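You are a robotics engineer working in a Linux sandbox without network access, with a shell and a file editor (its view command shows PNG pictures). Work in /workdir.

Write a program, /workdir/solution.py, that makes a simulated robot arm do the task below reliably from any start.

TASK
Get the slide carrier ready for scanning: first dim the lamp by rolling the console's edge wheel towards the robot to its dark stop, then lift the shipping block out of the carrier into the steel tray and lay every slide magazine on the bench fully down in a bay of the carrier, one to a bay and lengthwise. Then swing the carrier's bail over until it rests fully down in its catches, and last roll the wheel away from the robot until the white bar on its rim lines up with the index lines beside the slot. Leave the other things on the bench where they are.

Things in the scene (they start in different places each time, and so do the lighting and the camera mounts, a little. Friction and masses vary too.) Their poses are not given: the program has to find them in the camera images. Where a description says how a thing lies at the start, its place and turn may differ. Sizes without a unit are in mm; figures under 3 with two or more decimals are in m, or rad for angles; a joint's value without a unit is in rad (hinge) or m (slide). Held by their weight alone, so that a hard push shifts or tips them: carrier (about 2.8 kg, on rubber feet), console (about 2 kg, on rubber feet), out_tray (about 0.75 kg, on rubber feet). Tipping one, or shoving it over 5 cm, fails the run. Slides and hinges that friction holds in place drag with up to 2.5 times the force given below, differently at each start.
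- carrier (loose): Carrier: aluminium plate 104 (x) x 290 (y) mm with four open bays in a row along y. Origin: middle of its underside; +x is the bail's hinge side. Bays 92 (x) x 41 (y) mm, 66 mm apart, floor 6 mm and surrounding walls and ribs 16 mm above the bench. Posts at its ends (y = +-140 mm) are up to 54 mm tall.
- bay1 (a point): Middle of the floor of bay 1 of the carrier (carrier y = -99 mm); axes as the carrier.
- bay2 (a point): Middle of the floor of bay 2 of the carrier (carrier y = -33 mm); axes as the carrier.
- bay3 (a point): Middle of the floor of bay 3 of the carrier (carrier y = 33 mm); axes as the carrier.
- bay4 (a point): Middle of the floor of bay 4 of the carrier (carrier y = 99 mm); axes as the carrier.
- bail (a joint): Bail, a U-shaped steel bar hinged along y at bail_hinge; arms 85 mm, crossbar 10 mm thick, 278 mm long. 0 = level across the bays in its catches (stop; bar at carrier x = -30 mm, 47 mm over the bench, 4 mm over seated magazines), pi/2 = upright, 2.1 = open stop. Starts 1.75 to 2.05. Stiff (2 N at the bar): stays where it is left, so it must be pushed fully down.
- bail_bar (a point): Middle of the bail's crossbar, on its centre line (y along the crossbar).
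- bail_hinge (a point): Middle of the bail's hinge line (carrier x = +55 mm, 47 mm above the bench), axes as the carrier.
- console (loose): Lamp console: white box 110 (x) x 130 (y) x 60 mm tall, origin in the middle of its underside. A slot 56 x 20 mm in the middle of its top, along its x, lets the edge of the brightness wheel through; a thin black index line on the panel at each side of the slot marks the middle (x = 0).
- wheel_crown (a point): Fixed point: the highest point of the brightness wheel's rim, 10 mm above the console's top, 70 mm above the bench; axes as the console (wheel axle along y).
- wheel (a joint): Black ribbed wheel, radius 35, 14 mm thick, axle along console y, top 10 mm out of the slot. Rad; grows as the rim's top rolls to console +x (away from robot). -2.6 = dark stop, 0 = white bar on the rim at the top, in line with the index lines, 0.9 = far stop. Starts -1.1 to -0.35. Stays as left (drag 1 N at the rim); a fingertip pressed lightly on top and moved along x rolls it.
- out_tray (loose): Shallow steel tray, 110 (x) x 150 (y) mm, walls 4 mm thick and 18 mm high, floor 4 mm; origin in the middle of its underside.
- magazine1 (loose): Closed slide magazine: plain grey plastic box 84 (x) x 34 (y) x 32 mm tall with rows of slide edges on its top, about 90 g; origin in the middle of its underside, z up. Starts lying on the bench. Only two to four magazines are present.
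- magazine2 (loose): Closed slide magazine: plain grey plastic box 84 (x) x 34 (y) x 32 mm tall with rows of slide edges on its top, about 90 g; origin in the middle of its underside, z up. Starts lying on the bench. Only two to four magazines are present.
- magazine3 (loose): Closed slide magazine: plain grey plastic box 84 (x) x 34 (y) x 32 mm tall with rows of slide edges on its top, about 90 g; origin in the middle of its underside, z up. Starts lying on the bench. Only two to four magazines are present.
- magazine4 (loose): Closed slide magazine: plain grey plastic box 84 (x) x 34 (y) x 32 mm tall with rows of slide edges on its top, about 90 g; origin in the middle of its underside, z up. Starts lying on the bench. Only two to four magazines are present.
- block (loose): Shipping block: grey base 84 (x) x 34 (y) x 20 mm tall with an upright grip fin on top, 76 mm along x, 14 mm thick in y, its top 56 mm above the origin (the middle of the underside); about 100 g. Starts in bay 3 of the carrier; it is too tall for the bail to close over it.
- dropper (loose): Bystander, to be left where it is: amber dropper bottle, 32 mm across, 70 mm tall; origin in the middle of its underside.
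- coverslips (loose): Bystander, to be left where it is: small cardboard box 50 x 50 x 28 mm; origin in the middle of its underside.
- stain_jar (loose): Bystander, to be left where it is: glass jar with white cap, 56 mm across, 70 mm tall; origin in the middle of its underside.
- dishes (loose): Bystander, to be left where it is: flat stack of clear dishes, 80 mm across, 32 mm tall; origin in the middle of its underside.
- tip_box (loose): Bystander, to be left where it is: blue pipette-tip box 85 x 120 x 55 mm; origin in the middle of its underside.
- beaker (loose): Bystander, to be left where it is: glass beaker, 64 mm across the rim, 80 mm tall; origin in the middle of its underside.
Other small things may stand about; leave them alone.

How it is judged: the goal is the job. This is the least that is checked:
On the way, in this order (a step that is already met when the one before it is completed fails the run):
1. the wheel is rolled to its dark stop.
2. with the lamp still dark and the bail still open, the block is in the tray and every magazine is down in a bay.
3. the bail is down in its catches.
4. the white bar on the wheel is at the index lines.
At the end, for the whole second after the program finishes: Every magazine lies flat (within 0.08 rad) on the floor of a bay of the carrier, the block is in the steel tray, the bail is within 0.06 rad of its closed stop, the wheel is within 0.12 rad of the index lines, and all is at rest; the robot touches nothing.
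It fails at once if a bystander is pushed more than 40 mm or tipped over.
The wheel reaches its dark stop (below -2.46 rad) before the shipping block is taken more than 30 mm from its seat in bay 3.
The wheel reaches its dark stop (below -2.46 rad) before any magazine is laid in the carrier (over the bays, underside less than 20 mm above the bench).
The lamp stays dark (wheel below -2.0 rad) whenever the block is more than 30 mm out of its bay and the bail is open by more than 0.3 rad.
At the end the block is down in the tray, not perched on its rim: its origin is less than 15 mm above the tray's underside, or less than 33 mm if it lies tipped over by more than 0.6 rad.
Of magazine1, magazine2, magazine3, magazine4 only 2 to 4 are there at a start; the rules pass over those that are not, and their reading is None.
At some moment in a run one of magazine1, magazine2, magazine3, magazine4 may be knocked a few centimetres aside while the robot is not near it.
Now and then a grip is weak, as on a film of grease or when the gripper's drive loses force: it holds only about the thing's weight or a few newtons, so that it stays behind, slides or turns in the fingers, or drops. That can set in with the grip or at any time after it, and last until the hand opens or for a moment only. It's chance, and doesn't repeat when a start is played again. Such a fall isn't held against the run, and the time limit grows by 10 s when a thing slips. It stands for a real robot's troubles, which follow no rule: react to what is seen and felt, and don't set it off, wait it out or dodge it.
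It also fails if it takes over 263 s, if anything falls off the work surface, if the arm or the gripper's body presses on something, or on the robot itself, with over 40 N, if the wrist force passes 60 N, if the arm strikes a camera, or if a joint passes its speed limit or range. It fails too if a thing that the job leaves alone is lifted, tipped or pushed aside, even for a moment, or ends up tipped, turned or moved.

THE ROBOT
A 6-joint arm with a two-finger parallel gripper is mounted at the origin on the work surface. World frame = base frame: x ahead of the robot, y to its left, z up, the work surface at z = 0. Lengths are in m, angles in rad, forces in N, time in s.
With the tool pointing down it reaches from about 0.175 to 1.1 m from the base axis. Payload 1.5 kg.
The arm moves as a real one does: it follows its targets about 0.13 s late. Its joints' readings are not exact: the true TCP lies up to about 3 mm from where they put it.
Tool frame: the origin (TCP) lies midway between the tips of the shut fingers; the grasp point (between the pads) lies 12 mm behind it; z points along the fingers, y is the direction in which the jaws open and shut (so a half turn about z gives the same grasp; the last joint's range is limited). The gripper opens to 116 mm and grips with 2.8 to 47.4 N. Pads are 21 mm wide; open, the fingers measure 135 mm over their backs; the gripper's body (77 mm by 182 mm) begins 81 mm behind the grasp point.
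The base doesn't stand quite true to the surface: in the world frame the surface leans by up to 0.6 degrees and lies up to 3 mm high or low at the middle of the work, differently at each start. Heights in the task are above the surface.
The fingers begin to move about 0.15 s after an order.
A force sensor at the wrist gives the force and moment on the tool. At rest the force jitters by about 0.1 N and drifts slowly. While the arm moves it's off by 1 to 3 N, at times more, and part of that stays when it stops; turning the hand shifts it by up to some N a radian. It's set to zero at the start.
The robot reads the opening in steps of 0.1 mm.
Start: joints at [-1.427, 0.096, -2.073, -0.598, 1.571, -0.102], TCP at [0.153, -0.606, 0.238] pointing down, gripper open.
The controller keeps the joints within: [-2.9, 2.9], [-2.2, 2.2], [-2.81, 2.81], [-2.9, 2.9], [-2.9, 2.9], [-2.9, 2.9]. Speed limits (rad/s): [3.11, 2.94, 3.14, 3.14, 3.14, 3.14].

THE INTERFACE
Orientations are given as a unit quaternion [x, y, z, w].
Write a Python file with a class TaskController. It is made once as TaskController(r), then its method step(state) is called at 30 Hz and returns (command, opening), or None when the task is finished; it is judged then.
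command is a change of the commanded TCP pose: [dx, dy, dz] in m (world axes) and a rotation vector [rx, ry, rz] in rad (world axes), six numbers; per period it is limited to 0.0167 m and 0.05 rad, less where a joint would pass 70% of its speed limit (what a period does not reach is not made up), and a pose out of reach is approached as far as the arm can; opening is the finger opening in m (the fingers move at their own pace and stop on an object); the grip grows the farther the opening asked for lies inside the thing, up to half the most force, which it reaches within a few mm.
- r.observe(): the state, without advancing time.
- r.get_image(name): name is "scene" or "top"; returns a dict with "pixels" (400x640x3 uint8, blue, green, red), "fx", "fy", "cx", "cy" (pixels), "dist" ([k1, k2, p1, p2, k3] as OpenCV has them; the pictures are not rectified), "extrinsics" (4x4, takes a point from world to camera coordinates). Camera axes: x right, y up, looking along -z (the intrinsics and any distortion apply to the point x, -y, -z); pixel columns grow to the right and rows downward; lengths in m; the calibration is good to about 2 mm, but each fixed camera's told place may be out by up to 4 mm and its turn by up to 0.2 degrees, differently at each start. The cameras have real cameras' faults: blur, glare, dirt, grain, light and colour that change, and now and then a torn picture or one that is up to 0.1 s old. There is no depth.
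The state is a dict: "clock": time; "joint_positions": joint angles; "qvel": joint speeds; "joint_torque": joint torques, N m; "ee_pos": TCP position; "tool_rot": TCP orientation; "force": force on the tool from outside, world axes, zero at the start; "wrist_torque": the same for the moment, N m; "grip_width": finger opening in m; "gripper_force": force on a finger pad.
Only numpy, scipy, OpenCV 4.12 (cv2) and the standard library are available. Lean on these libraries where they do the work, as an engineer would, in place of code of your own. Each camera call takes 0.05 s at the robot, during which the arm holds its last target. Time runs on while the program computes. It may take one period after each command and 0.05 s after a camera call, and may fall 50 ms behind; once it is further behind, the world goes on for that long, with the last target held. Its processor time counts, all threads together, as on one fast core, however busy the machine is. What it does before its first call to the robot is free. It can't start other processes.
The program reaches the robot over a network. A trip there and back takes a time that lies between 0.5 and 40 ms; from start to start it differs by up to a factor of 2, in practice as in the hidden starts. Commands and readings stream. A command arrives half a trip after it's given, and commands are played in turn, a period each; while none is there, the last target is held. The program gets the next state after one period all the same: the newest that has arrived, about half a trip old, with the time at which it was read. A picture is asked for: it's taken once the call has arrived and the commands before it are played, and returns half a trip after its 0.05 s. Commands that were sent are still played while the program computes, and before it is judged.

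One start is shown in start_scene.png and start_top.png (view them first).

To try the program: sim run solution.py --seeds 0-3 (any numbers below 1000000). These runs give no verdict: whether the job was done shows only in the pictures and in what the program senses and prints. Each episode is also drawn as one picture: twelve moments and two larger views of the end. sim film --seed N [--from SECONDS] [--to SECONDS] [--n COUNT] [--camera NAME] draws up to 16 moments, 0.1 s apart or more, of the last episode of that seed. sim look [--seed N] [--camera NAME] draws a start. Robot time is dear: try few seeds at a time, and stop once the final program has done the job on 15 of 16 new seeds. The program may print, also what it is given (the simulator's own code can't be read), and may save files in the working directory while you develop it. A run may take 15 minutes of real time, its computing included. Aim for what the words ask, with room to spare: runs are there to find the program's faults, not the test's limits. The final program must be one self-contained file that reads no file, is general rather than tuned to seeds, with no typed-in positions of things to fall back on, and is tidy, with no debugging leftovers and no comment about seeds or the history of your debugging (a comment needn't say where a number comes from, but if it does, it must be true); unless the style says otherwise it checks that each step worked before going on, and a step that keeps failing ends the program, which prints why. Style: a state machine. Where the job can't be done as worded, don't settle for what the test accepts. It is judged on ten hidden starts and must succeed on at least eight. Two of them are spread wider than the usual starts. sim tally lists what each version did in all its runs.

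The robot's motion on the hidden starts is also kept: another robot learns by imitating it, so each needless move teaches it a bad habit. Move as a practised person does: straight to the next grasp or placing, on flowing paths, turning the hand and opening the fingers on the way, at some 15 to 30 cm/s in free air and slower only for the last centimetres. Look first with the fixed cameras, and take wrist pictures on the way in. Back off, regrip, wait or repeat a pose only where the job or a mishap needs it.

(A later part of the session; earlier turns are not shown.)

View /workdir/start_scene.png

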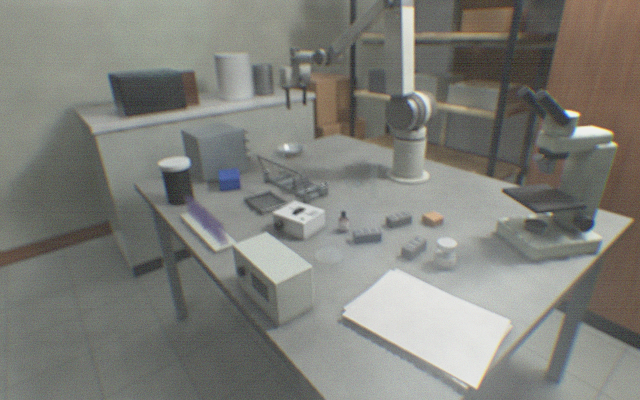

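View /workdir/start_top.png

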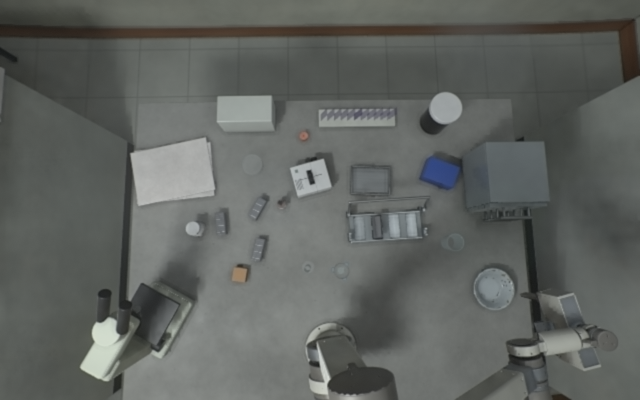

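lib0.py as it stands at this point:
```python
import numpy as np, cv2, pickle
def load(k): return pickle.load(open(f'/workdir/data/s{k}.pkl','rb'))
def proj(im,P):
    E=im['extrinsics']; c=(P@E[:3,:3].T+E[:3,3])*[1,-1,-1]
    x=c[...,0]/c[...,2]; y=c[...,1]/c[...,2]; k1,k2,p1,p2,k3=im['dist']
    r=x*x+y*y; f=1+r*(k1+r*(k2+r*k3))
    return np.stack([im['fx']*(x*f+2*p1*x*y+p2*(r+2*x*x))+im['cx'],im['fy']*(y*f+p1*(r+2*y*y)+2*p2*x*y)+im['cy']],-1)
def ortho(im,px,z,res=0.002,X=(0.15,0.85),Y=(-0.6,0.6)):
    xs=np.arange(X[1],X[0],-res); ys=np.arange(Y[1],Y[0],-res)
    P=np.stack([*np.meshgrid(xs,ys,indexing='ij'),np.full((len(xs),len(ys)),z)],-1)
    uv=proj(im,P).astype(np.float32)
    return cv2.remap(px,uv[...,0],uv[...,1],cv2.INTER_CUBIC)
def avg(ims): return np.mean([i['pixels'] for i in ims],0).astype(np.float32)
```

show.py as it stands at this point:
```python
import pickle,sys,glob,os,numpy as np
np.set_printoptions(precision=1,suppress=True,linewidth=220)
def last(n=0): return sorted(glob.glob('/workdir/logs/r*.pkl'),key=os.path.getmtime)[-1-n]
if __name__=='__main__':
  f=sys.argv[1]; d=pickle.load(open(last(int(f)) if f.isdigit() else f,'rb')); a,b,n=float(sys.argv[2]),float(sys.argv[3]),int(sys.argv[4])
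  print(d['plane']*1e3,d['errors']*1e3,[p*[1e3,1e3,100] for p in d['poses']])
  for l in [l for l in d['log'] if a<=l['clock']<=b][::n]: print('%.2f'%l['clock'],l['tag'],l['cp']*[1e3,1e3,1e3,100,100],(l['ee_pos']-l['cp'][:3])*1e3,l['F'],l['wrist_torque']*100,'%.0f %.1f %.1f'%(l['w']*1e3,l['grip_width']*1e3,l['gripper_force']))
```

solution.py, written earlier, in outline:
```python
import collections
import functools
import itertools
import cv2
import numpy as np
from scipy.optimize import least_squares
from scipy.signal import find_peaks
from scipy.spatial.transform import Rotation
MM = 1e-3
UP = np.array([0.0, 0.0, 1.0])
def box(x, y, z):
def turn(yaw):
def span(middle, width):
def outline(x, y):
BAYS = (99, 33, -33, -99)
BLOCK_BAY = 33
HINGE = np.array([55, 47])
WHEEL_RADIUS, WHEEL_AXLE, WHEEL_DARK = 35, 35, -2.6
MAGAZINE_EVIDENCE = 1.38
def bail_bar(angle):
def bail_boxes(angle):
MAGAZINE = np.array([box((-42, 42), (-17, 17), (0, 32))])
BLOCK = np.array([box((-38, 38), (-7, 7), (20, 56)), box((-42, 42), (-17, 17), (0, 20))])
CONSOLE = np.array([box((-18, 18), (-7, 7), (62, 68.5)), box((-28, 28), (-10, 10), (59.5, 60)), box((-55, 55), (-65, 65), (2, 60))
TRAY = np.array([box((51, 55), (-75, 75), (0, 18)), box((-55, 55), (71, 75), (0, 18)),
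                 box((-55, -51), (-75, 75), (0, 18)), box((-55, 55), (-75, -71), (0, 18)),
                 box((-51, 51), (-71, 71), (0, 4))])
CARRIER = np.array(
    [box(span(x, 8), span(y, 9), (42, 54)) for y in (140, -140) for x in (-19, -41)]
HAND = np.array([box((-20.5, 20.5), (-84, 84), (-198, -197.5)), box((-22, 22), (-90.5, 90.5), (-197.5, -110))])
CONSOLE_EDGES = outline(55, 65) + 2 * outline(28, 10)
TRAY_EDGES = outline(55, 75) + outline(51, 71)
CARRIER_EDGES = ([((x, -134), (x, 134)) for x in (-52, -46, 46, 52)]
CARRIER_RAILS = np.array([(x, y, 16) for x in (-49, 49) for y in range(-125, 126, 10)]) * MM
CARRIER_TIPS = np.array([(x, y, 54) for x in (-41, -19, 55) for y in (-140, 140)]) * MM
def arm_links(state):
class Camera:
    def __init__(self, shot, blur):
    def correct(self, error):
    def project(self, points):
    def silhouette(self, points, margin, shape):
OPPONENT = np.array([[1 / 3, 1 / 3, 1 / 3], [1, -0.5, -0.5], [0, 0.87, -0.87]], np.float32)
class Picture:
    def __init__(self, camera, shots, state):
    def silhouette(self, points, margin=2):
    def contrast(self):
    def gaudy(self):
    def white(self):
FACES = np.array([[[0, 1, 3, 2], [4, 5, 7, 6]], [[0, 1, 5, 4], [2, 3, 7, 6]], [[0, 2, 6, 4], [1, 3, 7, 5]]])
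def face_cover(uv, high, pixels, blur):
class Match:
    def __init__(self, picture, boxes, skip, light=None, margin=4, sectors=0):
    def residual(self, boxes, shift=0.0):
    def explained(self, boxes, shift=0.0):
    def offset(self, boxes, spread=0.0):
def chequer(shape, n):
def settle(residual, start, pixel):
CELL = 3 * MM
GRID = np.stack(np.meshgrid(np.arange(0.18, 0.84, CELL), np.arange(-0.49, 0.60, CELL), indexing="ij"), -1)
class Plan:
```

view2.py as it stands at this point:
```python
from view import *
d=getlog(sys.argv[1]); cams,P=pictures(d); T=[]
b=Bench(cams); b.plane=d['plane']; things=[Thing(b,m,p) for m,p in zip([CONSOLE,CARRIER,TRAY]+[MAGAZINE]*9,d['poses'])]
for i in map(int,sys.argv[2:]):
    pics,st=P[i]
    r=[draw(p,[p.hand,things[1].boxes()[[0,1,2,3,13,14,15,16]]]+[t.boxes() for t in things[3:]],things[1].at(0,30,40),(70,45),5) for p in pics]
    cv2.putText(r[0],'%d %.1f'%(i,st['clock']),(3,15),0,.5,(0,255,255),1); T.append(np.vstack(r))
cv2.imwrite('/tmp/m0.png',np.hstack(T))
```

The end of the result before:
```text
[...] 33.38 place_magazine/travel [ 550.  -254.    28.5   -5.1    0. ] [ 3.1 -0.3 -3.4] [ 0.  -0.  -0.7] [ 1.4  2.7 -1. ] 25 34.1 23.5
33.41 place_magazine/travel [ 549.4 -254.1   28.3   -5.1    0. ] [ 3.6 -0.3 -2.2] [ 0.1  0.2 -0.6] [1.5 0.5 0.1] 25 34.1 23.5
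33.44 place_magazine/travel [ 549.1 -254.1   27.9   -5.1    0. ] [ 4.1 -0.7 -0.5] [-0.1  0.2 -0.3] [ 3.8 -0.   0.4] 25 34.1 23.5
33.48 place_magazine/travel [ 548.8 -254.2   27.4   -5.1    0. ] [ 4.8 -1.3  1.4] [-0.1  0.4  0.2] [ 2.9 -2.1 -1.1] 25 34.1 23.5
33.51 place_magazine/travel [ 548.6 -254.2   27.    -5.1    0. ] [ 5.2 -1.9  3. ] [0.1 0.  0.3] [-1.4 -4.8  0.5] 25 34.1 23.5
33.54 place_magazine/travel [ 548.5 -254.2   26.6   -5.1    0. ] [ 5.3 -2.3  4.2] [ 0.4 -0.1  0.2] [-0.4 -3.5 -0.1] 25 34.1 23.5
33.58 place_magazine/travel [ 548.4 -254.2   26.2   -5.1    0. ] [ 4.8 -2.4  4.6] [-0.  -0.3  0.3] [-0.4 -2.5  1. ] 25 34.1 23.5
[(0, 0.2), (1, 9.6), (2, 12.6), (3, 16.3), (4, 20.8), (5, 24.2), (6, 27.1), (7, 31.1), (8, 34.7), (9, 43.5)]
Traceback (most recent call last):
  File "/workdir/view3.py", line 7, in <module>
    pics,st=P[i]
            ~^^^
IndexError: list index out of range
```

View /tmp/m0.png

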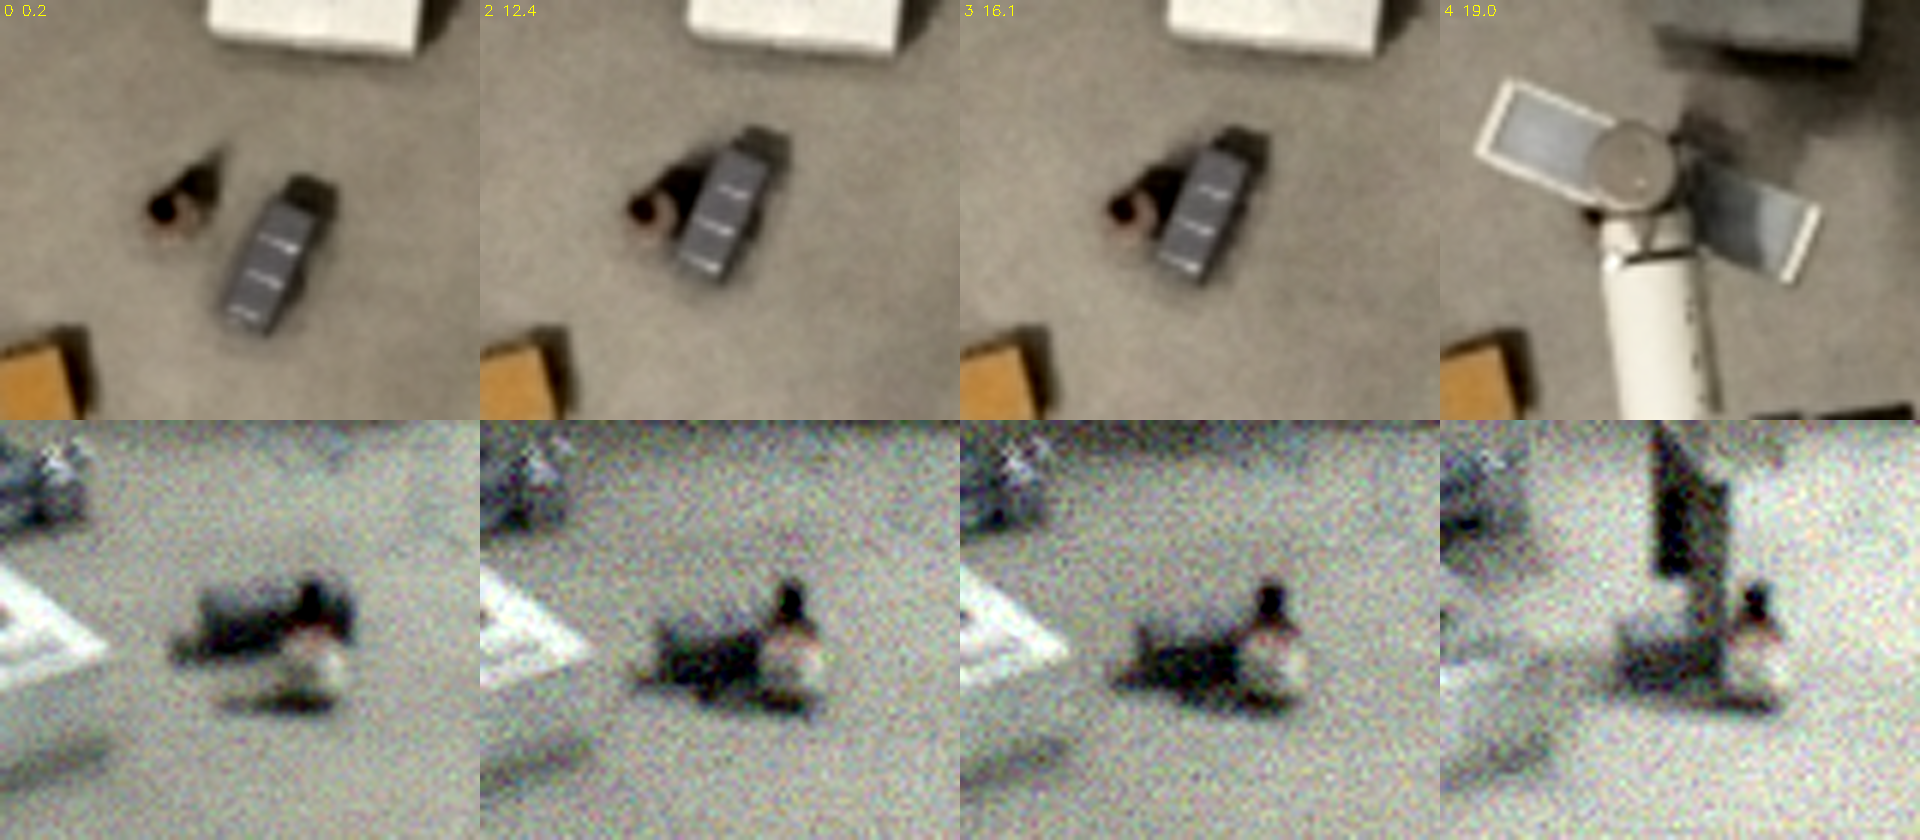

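```bash
cd /workdir && export OMP_NUM_THREADS=1 OPENBLAS_NUM_THREADS=1 && cat > t15.py <<'E'
from solution import *
from lib0 import load
from multiprocessing import Pool
def one(k):
    d=load(k)
    cams=[Camera(d['top'][0],.75),Camera(d['scene'][0],1.0)]
    top=Picture(cams[0],d['top'][:2],d['st'])
    g=GRID[20:190,130:]
    uv=cams[0].project(np.dstack([g,np.full(g.shape[:2],.02)])).astype(np.float32)
    c=cv2.remap(top.contrast,uv,None,cv2.INTER_LINEAR)
    p=cv2.remap(top.pixels,uv,None,cv2.INTER_LINEAR)
    plan=Plan(top,.02,top.hidden,np.s_[20:190,130:])
    chroma=np.hypot(c[...,1],c[...,2])
    o=np.dstack([plan.busy,np.clip((c[...,0]-.03)/.06,0,1),np.clip((chroma-.04)/.06,0,1)])*255
    dark=np.clip(-c[...,0],0,1)[...,None].repeat(3,2)*255
    return np.hstack([x[::-1,::-1] for x in (p*1.1,o,dark)]).clip(0,255).astype(np.uint8)
with Pool(4) as p: Q=p.map(one,range(12))
cv2.imwrite('/tmp/m0.png',cv2.resize(np.vstack([np.hstack(Q[i:i+2]) for i in range(0,12,2)]),None,fx=1.4,fy=1.4))
E
python3 t15.py
```

View /tmp/m0.png

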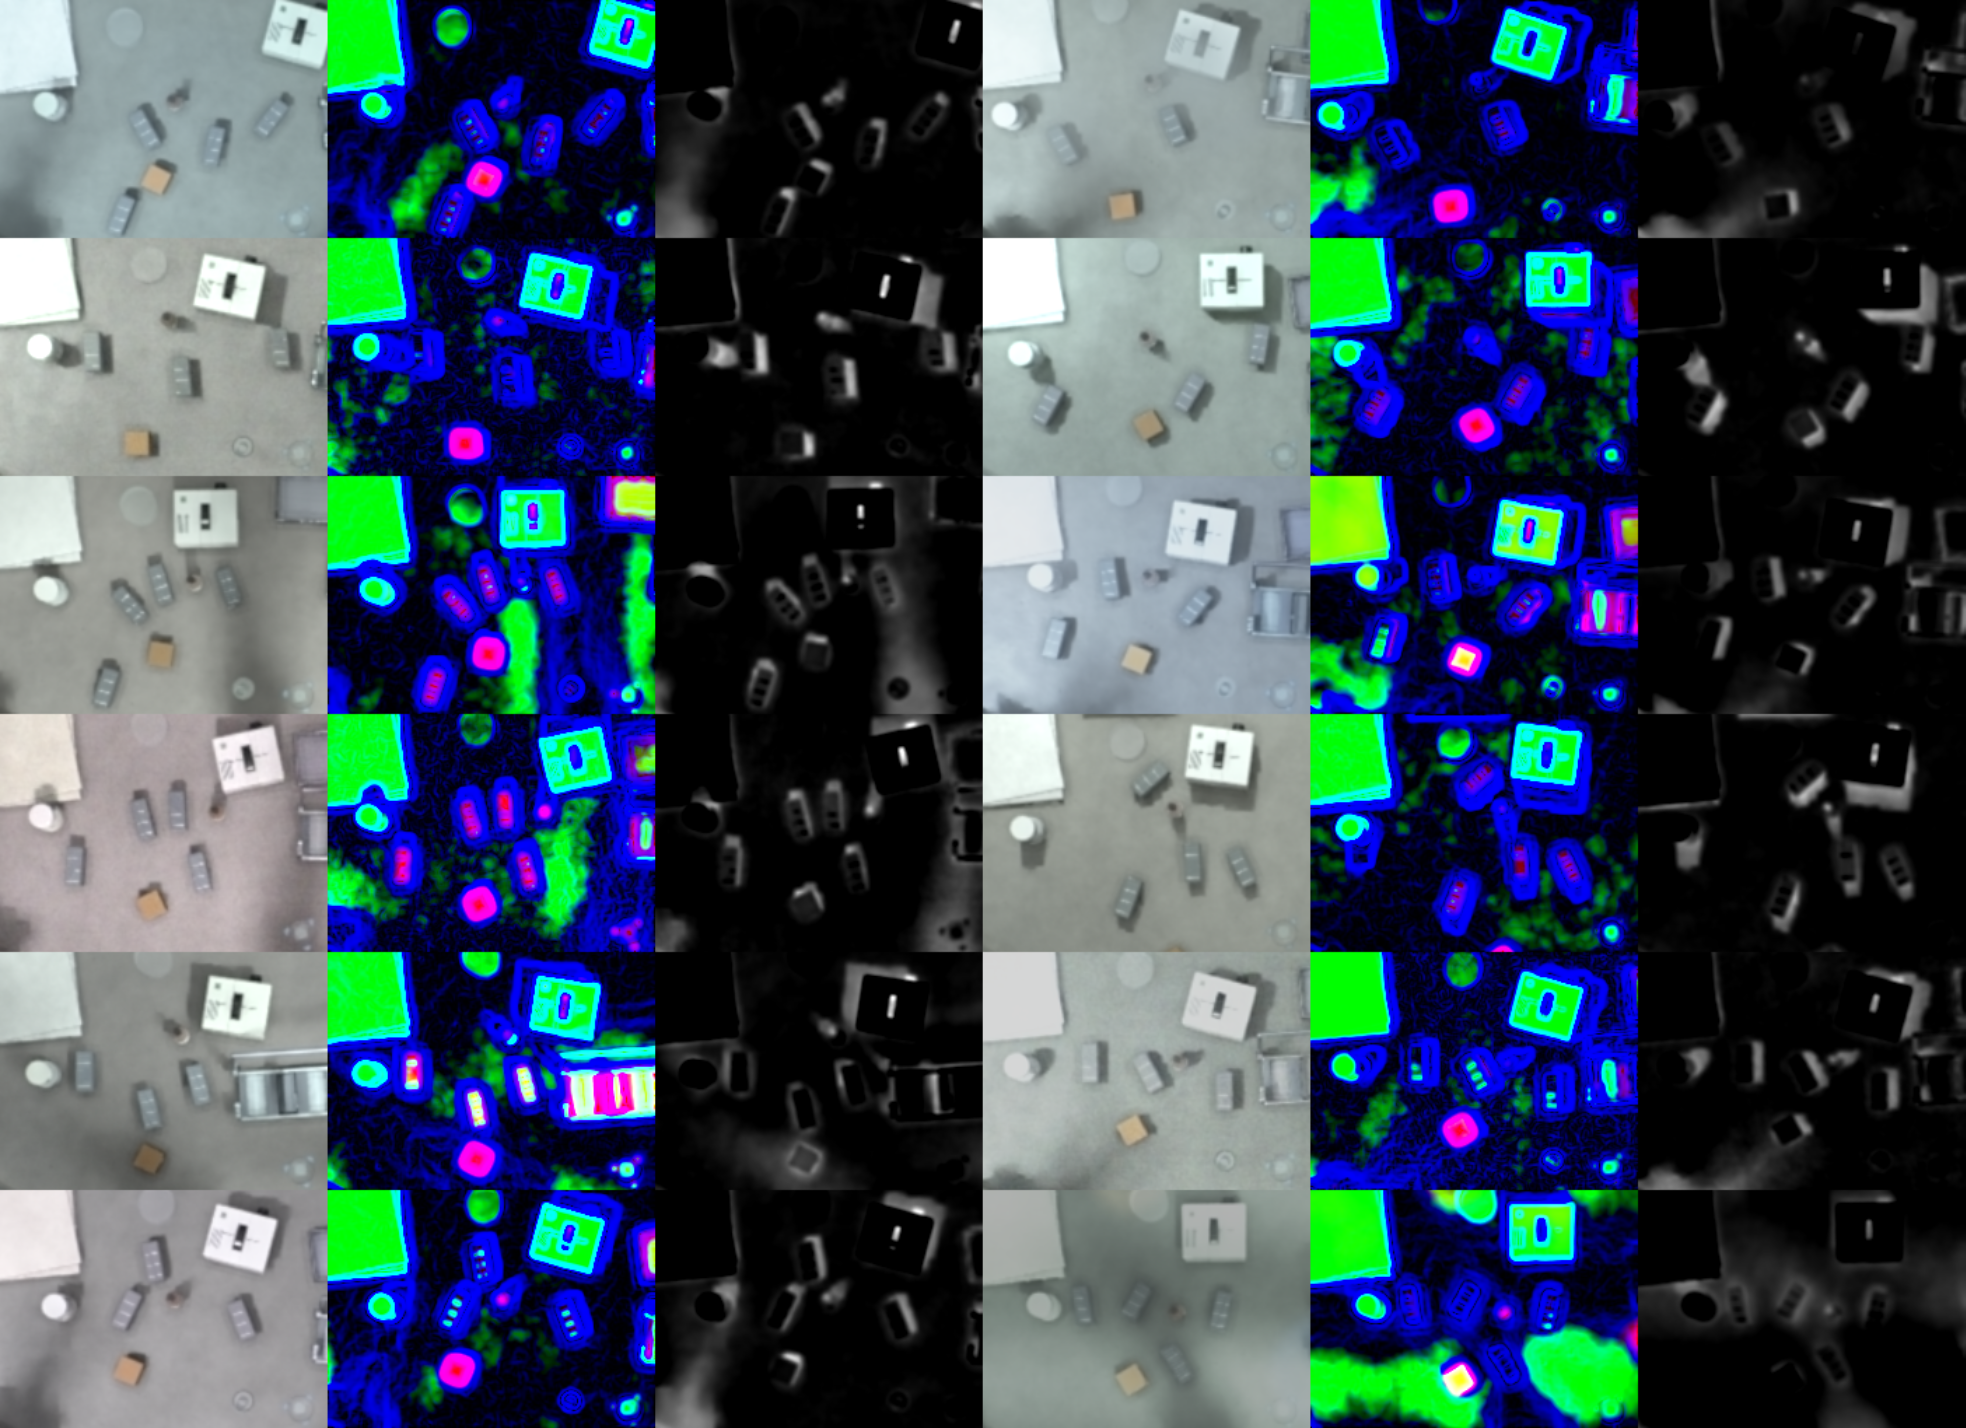

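```bash
cd /workdir && export OMP_NUM_THREADS=1 OPENBLAS_NUM_THREADS=1 && cat ik.py; cat > wh.py <<'E'
from solution import *
import pickle,sys
np.set_printoptions(precision=1,suppress=True,linewidth=250)
for f in sys.argv[1:]:
    d=pickle.load(open(f,'rb')); c=d['poses'][0]; R=turn(c[2]); rows=[]; print(f)
    for l in d['log']:
        if l['tag'].endswith('/stroke'):
            u=((l['ee_pos'][:2]-c[:2])@R[:2,:2]/MM); a=rim_contact(u[0])[0]; F=l['F']@R
            rows.append([u[0],F[0]*np.cos(a)-F[2]*np.sin(a),F[2],l['ee_pos'][2]*1e3])
        elif rows:
            r=np.array(rows)[::2].T; rows=[]
            for n,x in zip(('u','drag','up'),r): print('%5s'%n,' '.join('%5.1f'%v for v in x))
            print()
E
python3 wh.py logs/r221288_1398.pkl logs/r221284_1400.pkl logs/r221265_1397.pkl; python3 show.py logs/r221288_1398.pkl 23.2 23.55 1;  python3 - <<'E'
import pickle,numpy as np
d=pickle.load(open('/workdir/logs/r221284_1400.pkl','rb'))
for l in d['log'][::90]: print(np.round(l['joint_positions'],2),np.round(l['cp'],2))
E
```

```text
from lib0 import *
from scipy.spatial.transform import Rotation as R
import sys
def ik(p,q):
    z=R.from_quat(q).apply([0,0,1]); w=p-.2413*z
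    r=np.sqrt(w[0]**2+w[1]**2-.0639**2); q1=np.arctan2(w[1],w[0])-np.arctan2(.0639,r)
    zl=R.from_euler('z',-q1).apply(z); c=np.arctan2(-zl[2],zl[0])
    u,v=r-.1685*np.sin(c),w[2]-.287-.1685*np.cos(c)
    d=np.arccos((u*u+v*v-.4728**2-.4937**2)/(2*.4728*.4937)); a=np.arctan2(u,v)-np.arctan2(.4937*np.sin(d),.4728+.4937*np.cos(d))
    return np.array([q1,a,-d,c-a-d])
if __name__=='__main__':
  np.set_printoptions(precision=1,suppress=True,linewidth=200)
  log,ims=pickle.load(open('logs/p3.pkl','rb'))
  C=np.array([ik(l['cp'],l['cq']) for l in log]); Q=np.array([l['joint_positions'][:4] for l in log])
  for i in list(range(4,125,8))+list(range(125,200,2))+list(range(262,300,3)): print('%.2f'%log[i]['clock'],log[i]['tag'],(C[i]-C[i-1])*30e3,(C[i-4]-Q[i])*1000,log[i]['qvel'][:4]*1000,log[i]['joint_torque'][:4])
logs/r221288_1398.pkl
    u  24.8  24.8  24.8  25.0  25.2  23.7  21.0  17.7  14.1  11.6   8.2   4.0  -0.3  -4.4  -8.1 -11.3 -14.0 -16.8 -19.5 -21.4
 drag  -2.4  -2.1  -1.8  -2.3  -0.2   2.6   3.2   2.8   2.8   3.6   2.5   2.4   2.0   2.0   2.0   2.1   1.7   1.8   2.3   1.6
   up   3.6   3.6   3.3   2.6   2.8   5.9   9.5   9.5   9.3  13.3  12.1  10.3   7.3   5.9   5.4   6.5   8.8   4.2   5.5   5.9

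    u  24.6  24.8  24.8  25.1  25.3  23.8  21.2  18.1  14.8
 drag  -2.2  -1.9  -2.1  -1.5  -0.3   2.8   3.1   6.2   7.6
   up   3.1   3.1   3.7   2.0   2.6   6.2  10.2   7.0   5.5

logs/r221284_1400.pkl
    u  25.8  25.8  25.8  26.2  26.5  24.9  22.7  19.9  16.6  13.1  10.6   6.9   2.6  -1.9  -6.0  -9.7 -12.8 -15.2 -17.9 -20.3
 drag  -1.6  -1.6  -1.8  -0.7   0.2   3.2   3.8   3.8   3.8   3.8   4.5   2.6   2.2   1.9   2.0   1.9   2.3   1.8   2.3   2.1
   up   2.7   2.7   3.1   0.8   1.2   5.0   9.8  11.0  11.4  12.0  15.6  12.6  11.2   9.0   6.4   6.0   8.0  10.0   4.3   6.1

    u  25.7  25.7  25.7  26.1  26.4  24.9  22.6  19.7
 drag  -2.0  -2.0  -1.9  -1.0   0.1   2.8   3.5   3.6
   up   3.4   3.3   3.5   1.6   1.5   5.5   9.2   9.8

logs/r221265_1397.pkl
    u  19.1  19.4  19.4  19.6  20.0  18.6  16.0  12.7   9.8   6.5   2.3  -1.6  -5.2  -8.5 -11.7 -14.9 -18.1 -21.8 -25.1
 drag  -1.8  -1.7  -1.6  -1.5  -0.0   3.0   3.6   3.4   4.3   2.4   2.2   2.1   2.2   2.3   2.2   2.4   2.3   2.3   2.3
   up   2.9   2.7   3.6   2.1   2.2   5.7   9.6   9.8  12.5   8.8   7.8   6.2   6.1   5.8   6.0   7.1   3.7   4.5   4.6

    u  19.2  19.4  19.4  20.0  20.4  18.9  16.5  13.3  10.2   7.2   3.2  -0.5
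 drag  -1.6  -1.9  -1.7  -0.9   0.2   3.1   3.4   3.3   4.0   2.4   1.4   4.3
   up   2.9   2.8   3.5   1.1   1.6   5.2   9.9  10.0  14.5  10.7   9.1   4.7

[-3.4  5.7 -5.9] [[-0.1  0.  -0.7 -0.2  0.3  0.6]
 [-0.4  0.9 -1.3 -0.5 -1.1  0.4]] [array([654.2,  78.6,  13.2]), array([ 454.2, -152.1,    1.8]), array([ 633.5, -307.7,    1.4]), array([515.6, 175.4, -24.7]), array([396.1, 167.4,  45.3]), array([551.9, 294.8,   7.5])]
23.22 place_magazine/travel [454.  -52.7  28.3   1.8   0. ] [ 0.5 -0.4  3.5] [-0.2  0.1 -0.3] [ 1.6 -2.  -3.3] 25 33.9 23.6
23.25 place_magazine/travel [454.  -52.7  27.9   1.8   0. ] [ 0.5 -0.5  3.4] [-0.2  0.1 -0.1] [ 1.4 -2.4 -2. ] 25 33.9 23.6
23.28 place_magazine/travel [454.  -52.7  27.5   1.8   0. ] [ 0.5 -0.6  3.3] [-0.1  0.3 -0.2] [ 2.3 -2.8 -2.7] 25 33.9 23.6
23.32 place_magazine/travel [454.  -52.7  27.    1.8   0. ] [ 0.5 -0.6  3.3] [-0.   0.6  0.1] [ 8.3 -3.2 -3. ] 25 33.9 17.9
23.35 place_magazine/travel [454.  -52.7  26.6   1.8   0. ] [ 0.4 -0.6  3.3] [-0.1 -0.1  0.1] [ 3.1 -1.6 -1.7] 25 33.9 10.9
23.38 place_magazine/travel [454.  -52.7  26.2   1.8   0. ] [ 0.4 -0.6  3.2] [-0.1 -0.   0.4] [ 0.9 -0.8 -1.5] 25 33.9 9.6
23.42 place_magazine/travel [454.  -52.7  25.7   1.8   0. ] [ 0.3 -0.6  3.1] [-0.2  0.  -0.2] [ 3.  -1.2 -4. ] 25 33.8 23.7
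23.45 place_magazine/travel [454.  -52.7  25.3   1.8   0. ] [ 0.2 -0.6  3.1] [-0.   0.1  0.2] [ 2.2 -1.3 -2.3] 25 33.8 23.7
23.48 place_magazine/travel [454.  -52.7  24.9   1.8   0. ] [ 0.2 -0.6  3. ] [-0.1  0.1 -0.1] [ 1.9 -1.7 -3.2] 25 33.8 23.7
23.52 place_magazine/travel [454.  -52.7  24.5   1.8   0. ] [ 0.1 -0.6  3. ] [-0.1 -0.   0. ] [ 1.6 -2.9 -2.4] 25 33.8 23.7
23.55 place_magazine/travel [454.  -52.7  24.    1.8   0. ] [ 0.1 -0.6  2.9] [-0.   0.1 -0. ] [ 0.2 -2.3 -3.4] 25 33.8 23.7
[-1.43  0.1  -2.07 -0.6   1.57 -0.1 ] [ 0.15 -0.61  0.24 -1.32  0.  ]
[-0.15  0.26 -2.21 -0.9   1.57 -0.03] [ 0.63  0.01  0.11 -0.1   0.  ]
[ 0.03  0.44 -2.12 -0.99  1.57  0.12] [ 0.64  0.08  0.07 -0.09  0.  ]
[-0.12  0.33 -2.19 -0.95  1.57 -0.04] [ 0.58 -0.05  0.09 -0.07  0.  ]
[-0.53  0.18 -2.16 -0.78  1.57 -0.5 ] [ 0.58 -0.23  0.19  0.01  0.  ]
[-0.24  0.56 -1.94 -0.93  1.57 -0.4 ] [ 0.7  -0.1   0.08  0.16  0.  ]
[ 0.36  0.38 -2.46 -1.27  1.57  0.85] [ 0.44  0.23  0.01 -0.49  0.  ]
[-0.43  0.43 -2.26 -1.12  1.57 -0.38] [ 0.56 -0.19  0.03 -0.05  0.  ]
[-0.43  0.32 -2.25 -1.02  1.57 -0.37] [ 0.55 -0.14  0.09 -0.04  0.  ]
[ 0.45  0.45 -2.31 -1.19  1.57  0.19] [0.48 0.3  0.01 0.27 0.  ]
[-0.53  0.38 -2.21 -1.02  1.57 -0.48] [ 0.55 -0.25  0.04 -0.05  0.  ]
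[-0.54  0.49 -2.21 -1.14  1.57 -0.49] [ 0.55 -0.25  0.02 -0.05  0.  ]
[-0.58  0.33 -2.14 -0.9   1.57 -0.52] [ 0.55 -0.29  0.11 -0.05  0.  ]
```

```bash
cd /workdir && export OMP_NUM_THREADS=1 OPENBLAS_NUM_THREADS=1 && cp per2.py per2_old.py && cat > t16.py <<'E'
from solution import *
from lib0 import load
from multiprocessing import Pool
np.set_printoptions(precision=3,suppress=True,linewidth=220)
def one(k):
    d=load(k)
    cams=[Camera(d['top'][0],.75),Camera(d['scene'][0],1.0)]
    top=Picture(cams[0],d['top'][:2],d['st'])
    g=GRID
    uv=cams[0].project(np.dstack([g,np.full(g.shape[:2],.035)])).astype(np.float32)
    c=cv2.remap(top.contrast,uv,None,cv2.INTER_LINEAR)
    warm=np.minimum(-(c[...,1]+c[...,2])*.7,.15)
    dog=cv2.GaussianBlur(warm,(0,0),2.2)-cv2.GaussianBlur(warm,(0,0),7)
    gaudy=cv2.remap(cv2.dilate(cv2.erode(top.gaudy.view(np.uint8),np.ones((12,12))),np.ones((20,20))),uv,None,cv2.INTER_NEAREST)
    dog*=(gaudy==0)&(g[...,0]<.72)&(g[...,1]>-.1)&(g[...,1]<.5)
    i,j=np.nonzero(dog==cv2.dilate(dog,np.ones((11,11)))); o=np.argsort(-dog[i,j])[:3]
    n,lab,st,cen=cv2.connectedComponentsWithStats(cv2.erode((top.contrast[...,0]>.13).astype(np.uint8),np.ones((7,7))))
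    jar=cams[0].project(np.array([.5,.5,.07]))
    m=np.linalg.norm(cen-jar,axis=1).argmin()
    return k,dog[i,j][o],g[i[o],j[o]].ravel(),st[m,2:],top.contrast[int(cen[m,1]),int(cen[m,0]),0],n
with Pool(4) as p:
    for q in p.map(one,range(56)): print(*q)
E
python3 t16.py
```

```text
0 [0.039 0.014 0.014] [ 0.525  0.221  0.717 -0.058  0.708 -0.1  ] [ 6  6 24] 0.2863369 30
1 [0.017 0.017 0.014] [ 0.597 -0.1    0.609 -0.07   0.666 -0.073] [ 5  7 26] 0.27842712 24
2 [0.037 0.016 0.015] [ 0.567  0.233  0.486  0.437  0.471 -0.058] [ 6  7 31] 0.42887354 24
3 [0.027 0.012 0.01 ] [ 0.528  0.242  0.372  0.413  0.408 -0.082] [ 7  6 28] 0.36293793 27
4 [0.033 0.022 0.017] [0.519 0.182 0.492 0.287 0.546 0.473] [11  8 51] 0.4268794 26
5 [0.034 0.031 0.031] [0.522 0.47  0.66  0.074 0.576 0.086] [ 5  4 12] 0.15585852 29
6 [0.072 0.024 0.021] [ 0.537  0.134  0.534  0.257  0.558 -0.091] [ 7  7 31] 0.333838 26
7 [0.028 0.011 0.011] [0.543 0.188 0.426 0.11  0.339 0.251] [ 7  7 32] 0.43583727 32
8 [0.034 0.023 0.021] [0.57  0.212 0.51  0.005 0.45  0.107] [12  8 65] 0.54089165 43
9 [0.031 0.019 0.015] [ 0.507  0.179  0.483 -0.037  0.489 -0.1  ] [1 1 1] 0.13128614 25
10 [0.052 0.013 0.013] [ 0.513  0.224  0.537 -0.1    0.591 -0.052] [ 7  7 32] 0.41516924 29
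11 [0.051 0.016 0.015] [0.483 0.182 0.702 0.053 0.717 0.299] [ 3  5 10] 0.15703535 21
12 [0.055 0.015 0.014] [ 0.537  0.224  0.498  0.167  0.519 -0.085] [  76   64 3561] 0.36959028 34
13 [0.021 0.016 0.015] [ 0.537 -0.1    0.399 -0.079  0.513  0.167] [ 7  7 34] 0.49375343 30
14 [0.028 0.016 0.012] [ 0.549  0.233  0.552 -0.1    0.471 -0.043] [ 8  6 32] 0.37805128 29
15 [0.032 0.016 0.01 ] [ 0.48   0.173  0.435 -0.085  0.45  -0.025] [11  7 56] 0.44834757 27
16 [0.056 0.018 0.018] [0.501 0.173 0.6   0.191 0.696 0.095] [10  7 47] 0.3882985 29
17 [0.023 0.018 0.015] [ 0.48   0.203  0.429 -0.073  0.597 -0.079] [ 5  6 19] 0.29125834 23
18 [0.051 0.012 0.012] [ 0.552  0.188  0.609 -0.094  0.495  0.497] [ 5  5 18] 0.18142939 24
19 [0.046 0.012 0.009] [ 0.534  0.185  0.432 -0.085  0.57   0.095] [12  8 59] 0.4789214 32
20 [0.044 0.02  0.017] [ 0.489  0.173  0.534 -0.1    0.594 -0.064] [ 7  4 16] 0.25521135 56
21 [0.038 0.024 0.022] [0.507 0.164 0.558 0.173 0.57  0.116] [ 7  6 28] 0.3442483 24
22 [0.03  0.02  0.019] [ 0.513  0.161  0.501 -0.091  0.489  0.269] [ 7  6 27] 0.37500525 37
23 [0.067 0.061 0.044] [0.654 0.092 0.51  0.245 0.585 0.131] [ 7  6 29] 0.41957188 30
24 [0.041 0.04  0.023] [0.63  0.125 0.552 0.212 0.699 0.08 ] [12  7 43] 0.42958784 34
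25 [0.037 0.016 0.012] [0.522 0.194 0.552 0.062 0.576 0.152] [11  6 44] 0.40945053 30
26 [0.044 0.02  0.017] [ 0.387  0.191  0.672  0.035  0.675 -0.013] [ 9  7 39] 0.4256978 23
27 [0.036 0.022 0.02 ] [0.54  0.191 0.378 0.338 0.426 0.098] [ 7  7 32] 0.52420616 24
28 [0.059 0.044 0.035] [0.501 0.185 0.609 0.077 0.639 0.08 ] [  75   66 3416] 0.44453096 25
29 [0.045 0.02  0.019] [0.549 0.368 0.483 0.062 0.438 0.17 ] [  73   64 3357] 0.39196873 34
30 [0.044 0.019 0.013] [ 0.525  0.209  0.462 -0.058  0.636  0.083] [12  8 69] 0.52335644 39
31 [0.054 0.016 0.012] [0.531 0.203 0.219 0.092 0.21  0.158] [11 10 59] 0.37924767 25
32 [0.052 0.039 0.031] [0.624 0.071 0.54  0.182 0.57  0.191] [11  7 43] 0.46670437 35
33 [0.018 0.01  0.01 ] [ 0.525  0.218  0.528 -0.043  0.585  0.017] [  78   65 3650] 0.35456228 30
34 [0.052 0.014 0.013] [0.483 0.35  0.543 0.167 0.606 0.326] [ 6  6 25] 0.35269117 28
35 [0.059 0.016 0.013] [ 0.555  0.218  0.54  -0.088  0.627 -0.082] [10  8 53] 0.41376257 26
36 [0.033 0.015 0.01 ] [ 0.558  0.179  0.519 -0.097  0.411  0.251] [  77   65 3669] 0.338459 34
37 [0.03  0.021 0.02 ] [ 0.639  0.068  0.57   0.263  0.657 -0.016] [2 2 3] 0.13459492 31
38 [0.047 0.019 0.018] [ 0.417  0.179  0.48  -0.1    0.417 -0.046] [12  7 53] 0.38010597 24
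39 [0.012 0.012 0.01 ] [0.537 0.185 0.576 0.32  0.615 0.395] [11  8 59] 0.5184889 32
40 [0.041 0.008 0.008] [0.543 0.269 0.588 0.158 0.576 0.446] [11  7 43] 0.4335518 30
41 [0.033 0.014 0.013] [0.549 0.185 0.471 0.272 0.396 0.188] [ 6  6 26] 0.31863546 40
42 [0.04  0.013 0.012] [0.579 0.245 0.561 0.062 0.552 0.089] [ 7  5 22] 0.33456135 27
43 [0.05  0.013 0.013] [ 0.537  0.203  0.492 -0.076  0.456  0.263] [ 6  7 26] 0.37096643 37
44 [0.057 0.018 0.015] [ 0.543  0.236  0.465  0.161  0.453 -0.1  ] [ 8  9 41] 0.38307047 35
45 [0.014 0.011 0.01 ] [ 0.543  0.233  0.492 -0.1    0.609  0.104] [ 8  8 38] 0.4049616 37
46 [0.045 0.024 0.013] [ 0.51   0.236  0.432 -0.079  0.279 -0.082] [13  9 69] 0.578043 26
47 [0.019 0.012 0.009] [0.483 0.194 0.579 0.008 0.18  0.497] [ 8  8 38] 0.44159412 28
48 [0.054 0.041 0.037] [0.672 0.068 0.429 0.242 0.714 0.02 ] [  75   64 3560] 0.4005742 25
49 [0.032 0.011 0.011] [0.537 0.203 0.441 0.425 0.465 0.338] [ 7  6 28] 0.39452124 24
50 [0.038 0.024 0.021] [ 0.489  0.176  0.42  -0.013  0.492 -0.1  ] [  78   67 3641] 0.43120098 35
51 [0.082 0.072 0.065] [0.618 0.11  0.555 0.239 0.675 0.083] [ 5  6 22] 0.30652952 32
52 [0.051 0.018 0.015] [ 0.501  0.182  0.411  0.08   0.564 -0.076] [11  8 62] 0.4228568 40
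53 [0.045 0.015 0.012] [ 0.489  0.218  0.432 -0.097  0.18   0.497] [13  9 76] 0.53294754 43
54 [0.037 0.014 0.014] [ 0.513  0.191  0.516 -0.1    0.42  -0.04 ] [10  7 45] 0.26910782 27
55 [0.022 0.014 0.013] [0.489 0.203 0.423 0.425 0.531 0.089] [ 6  8 33] 0.4161625 28
```

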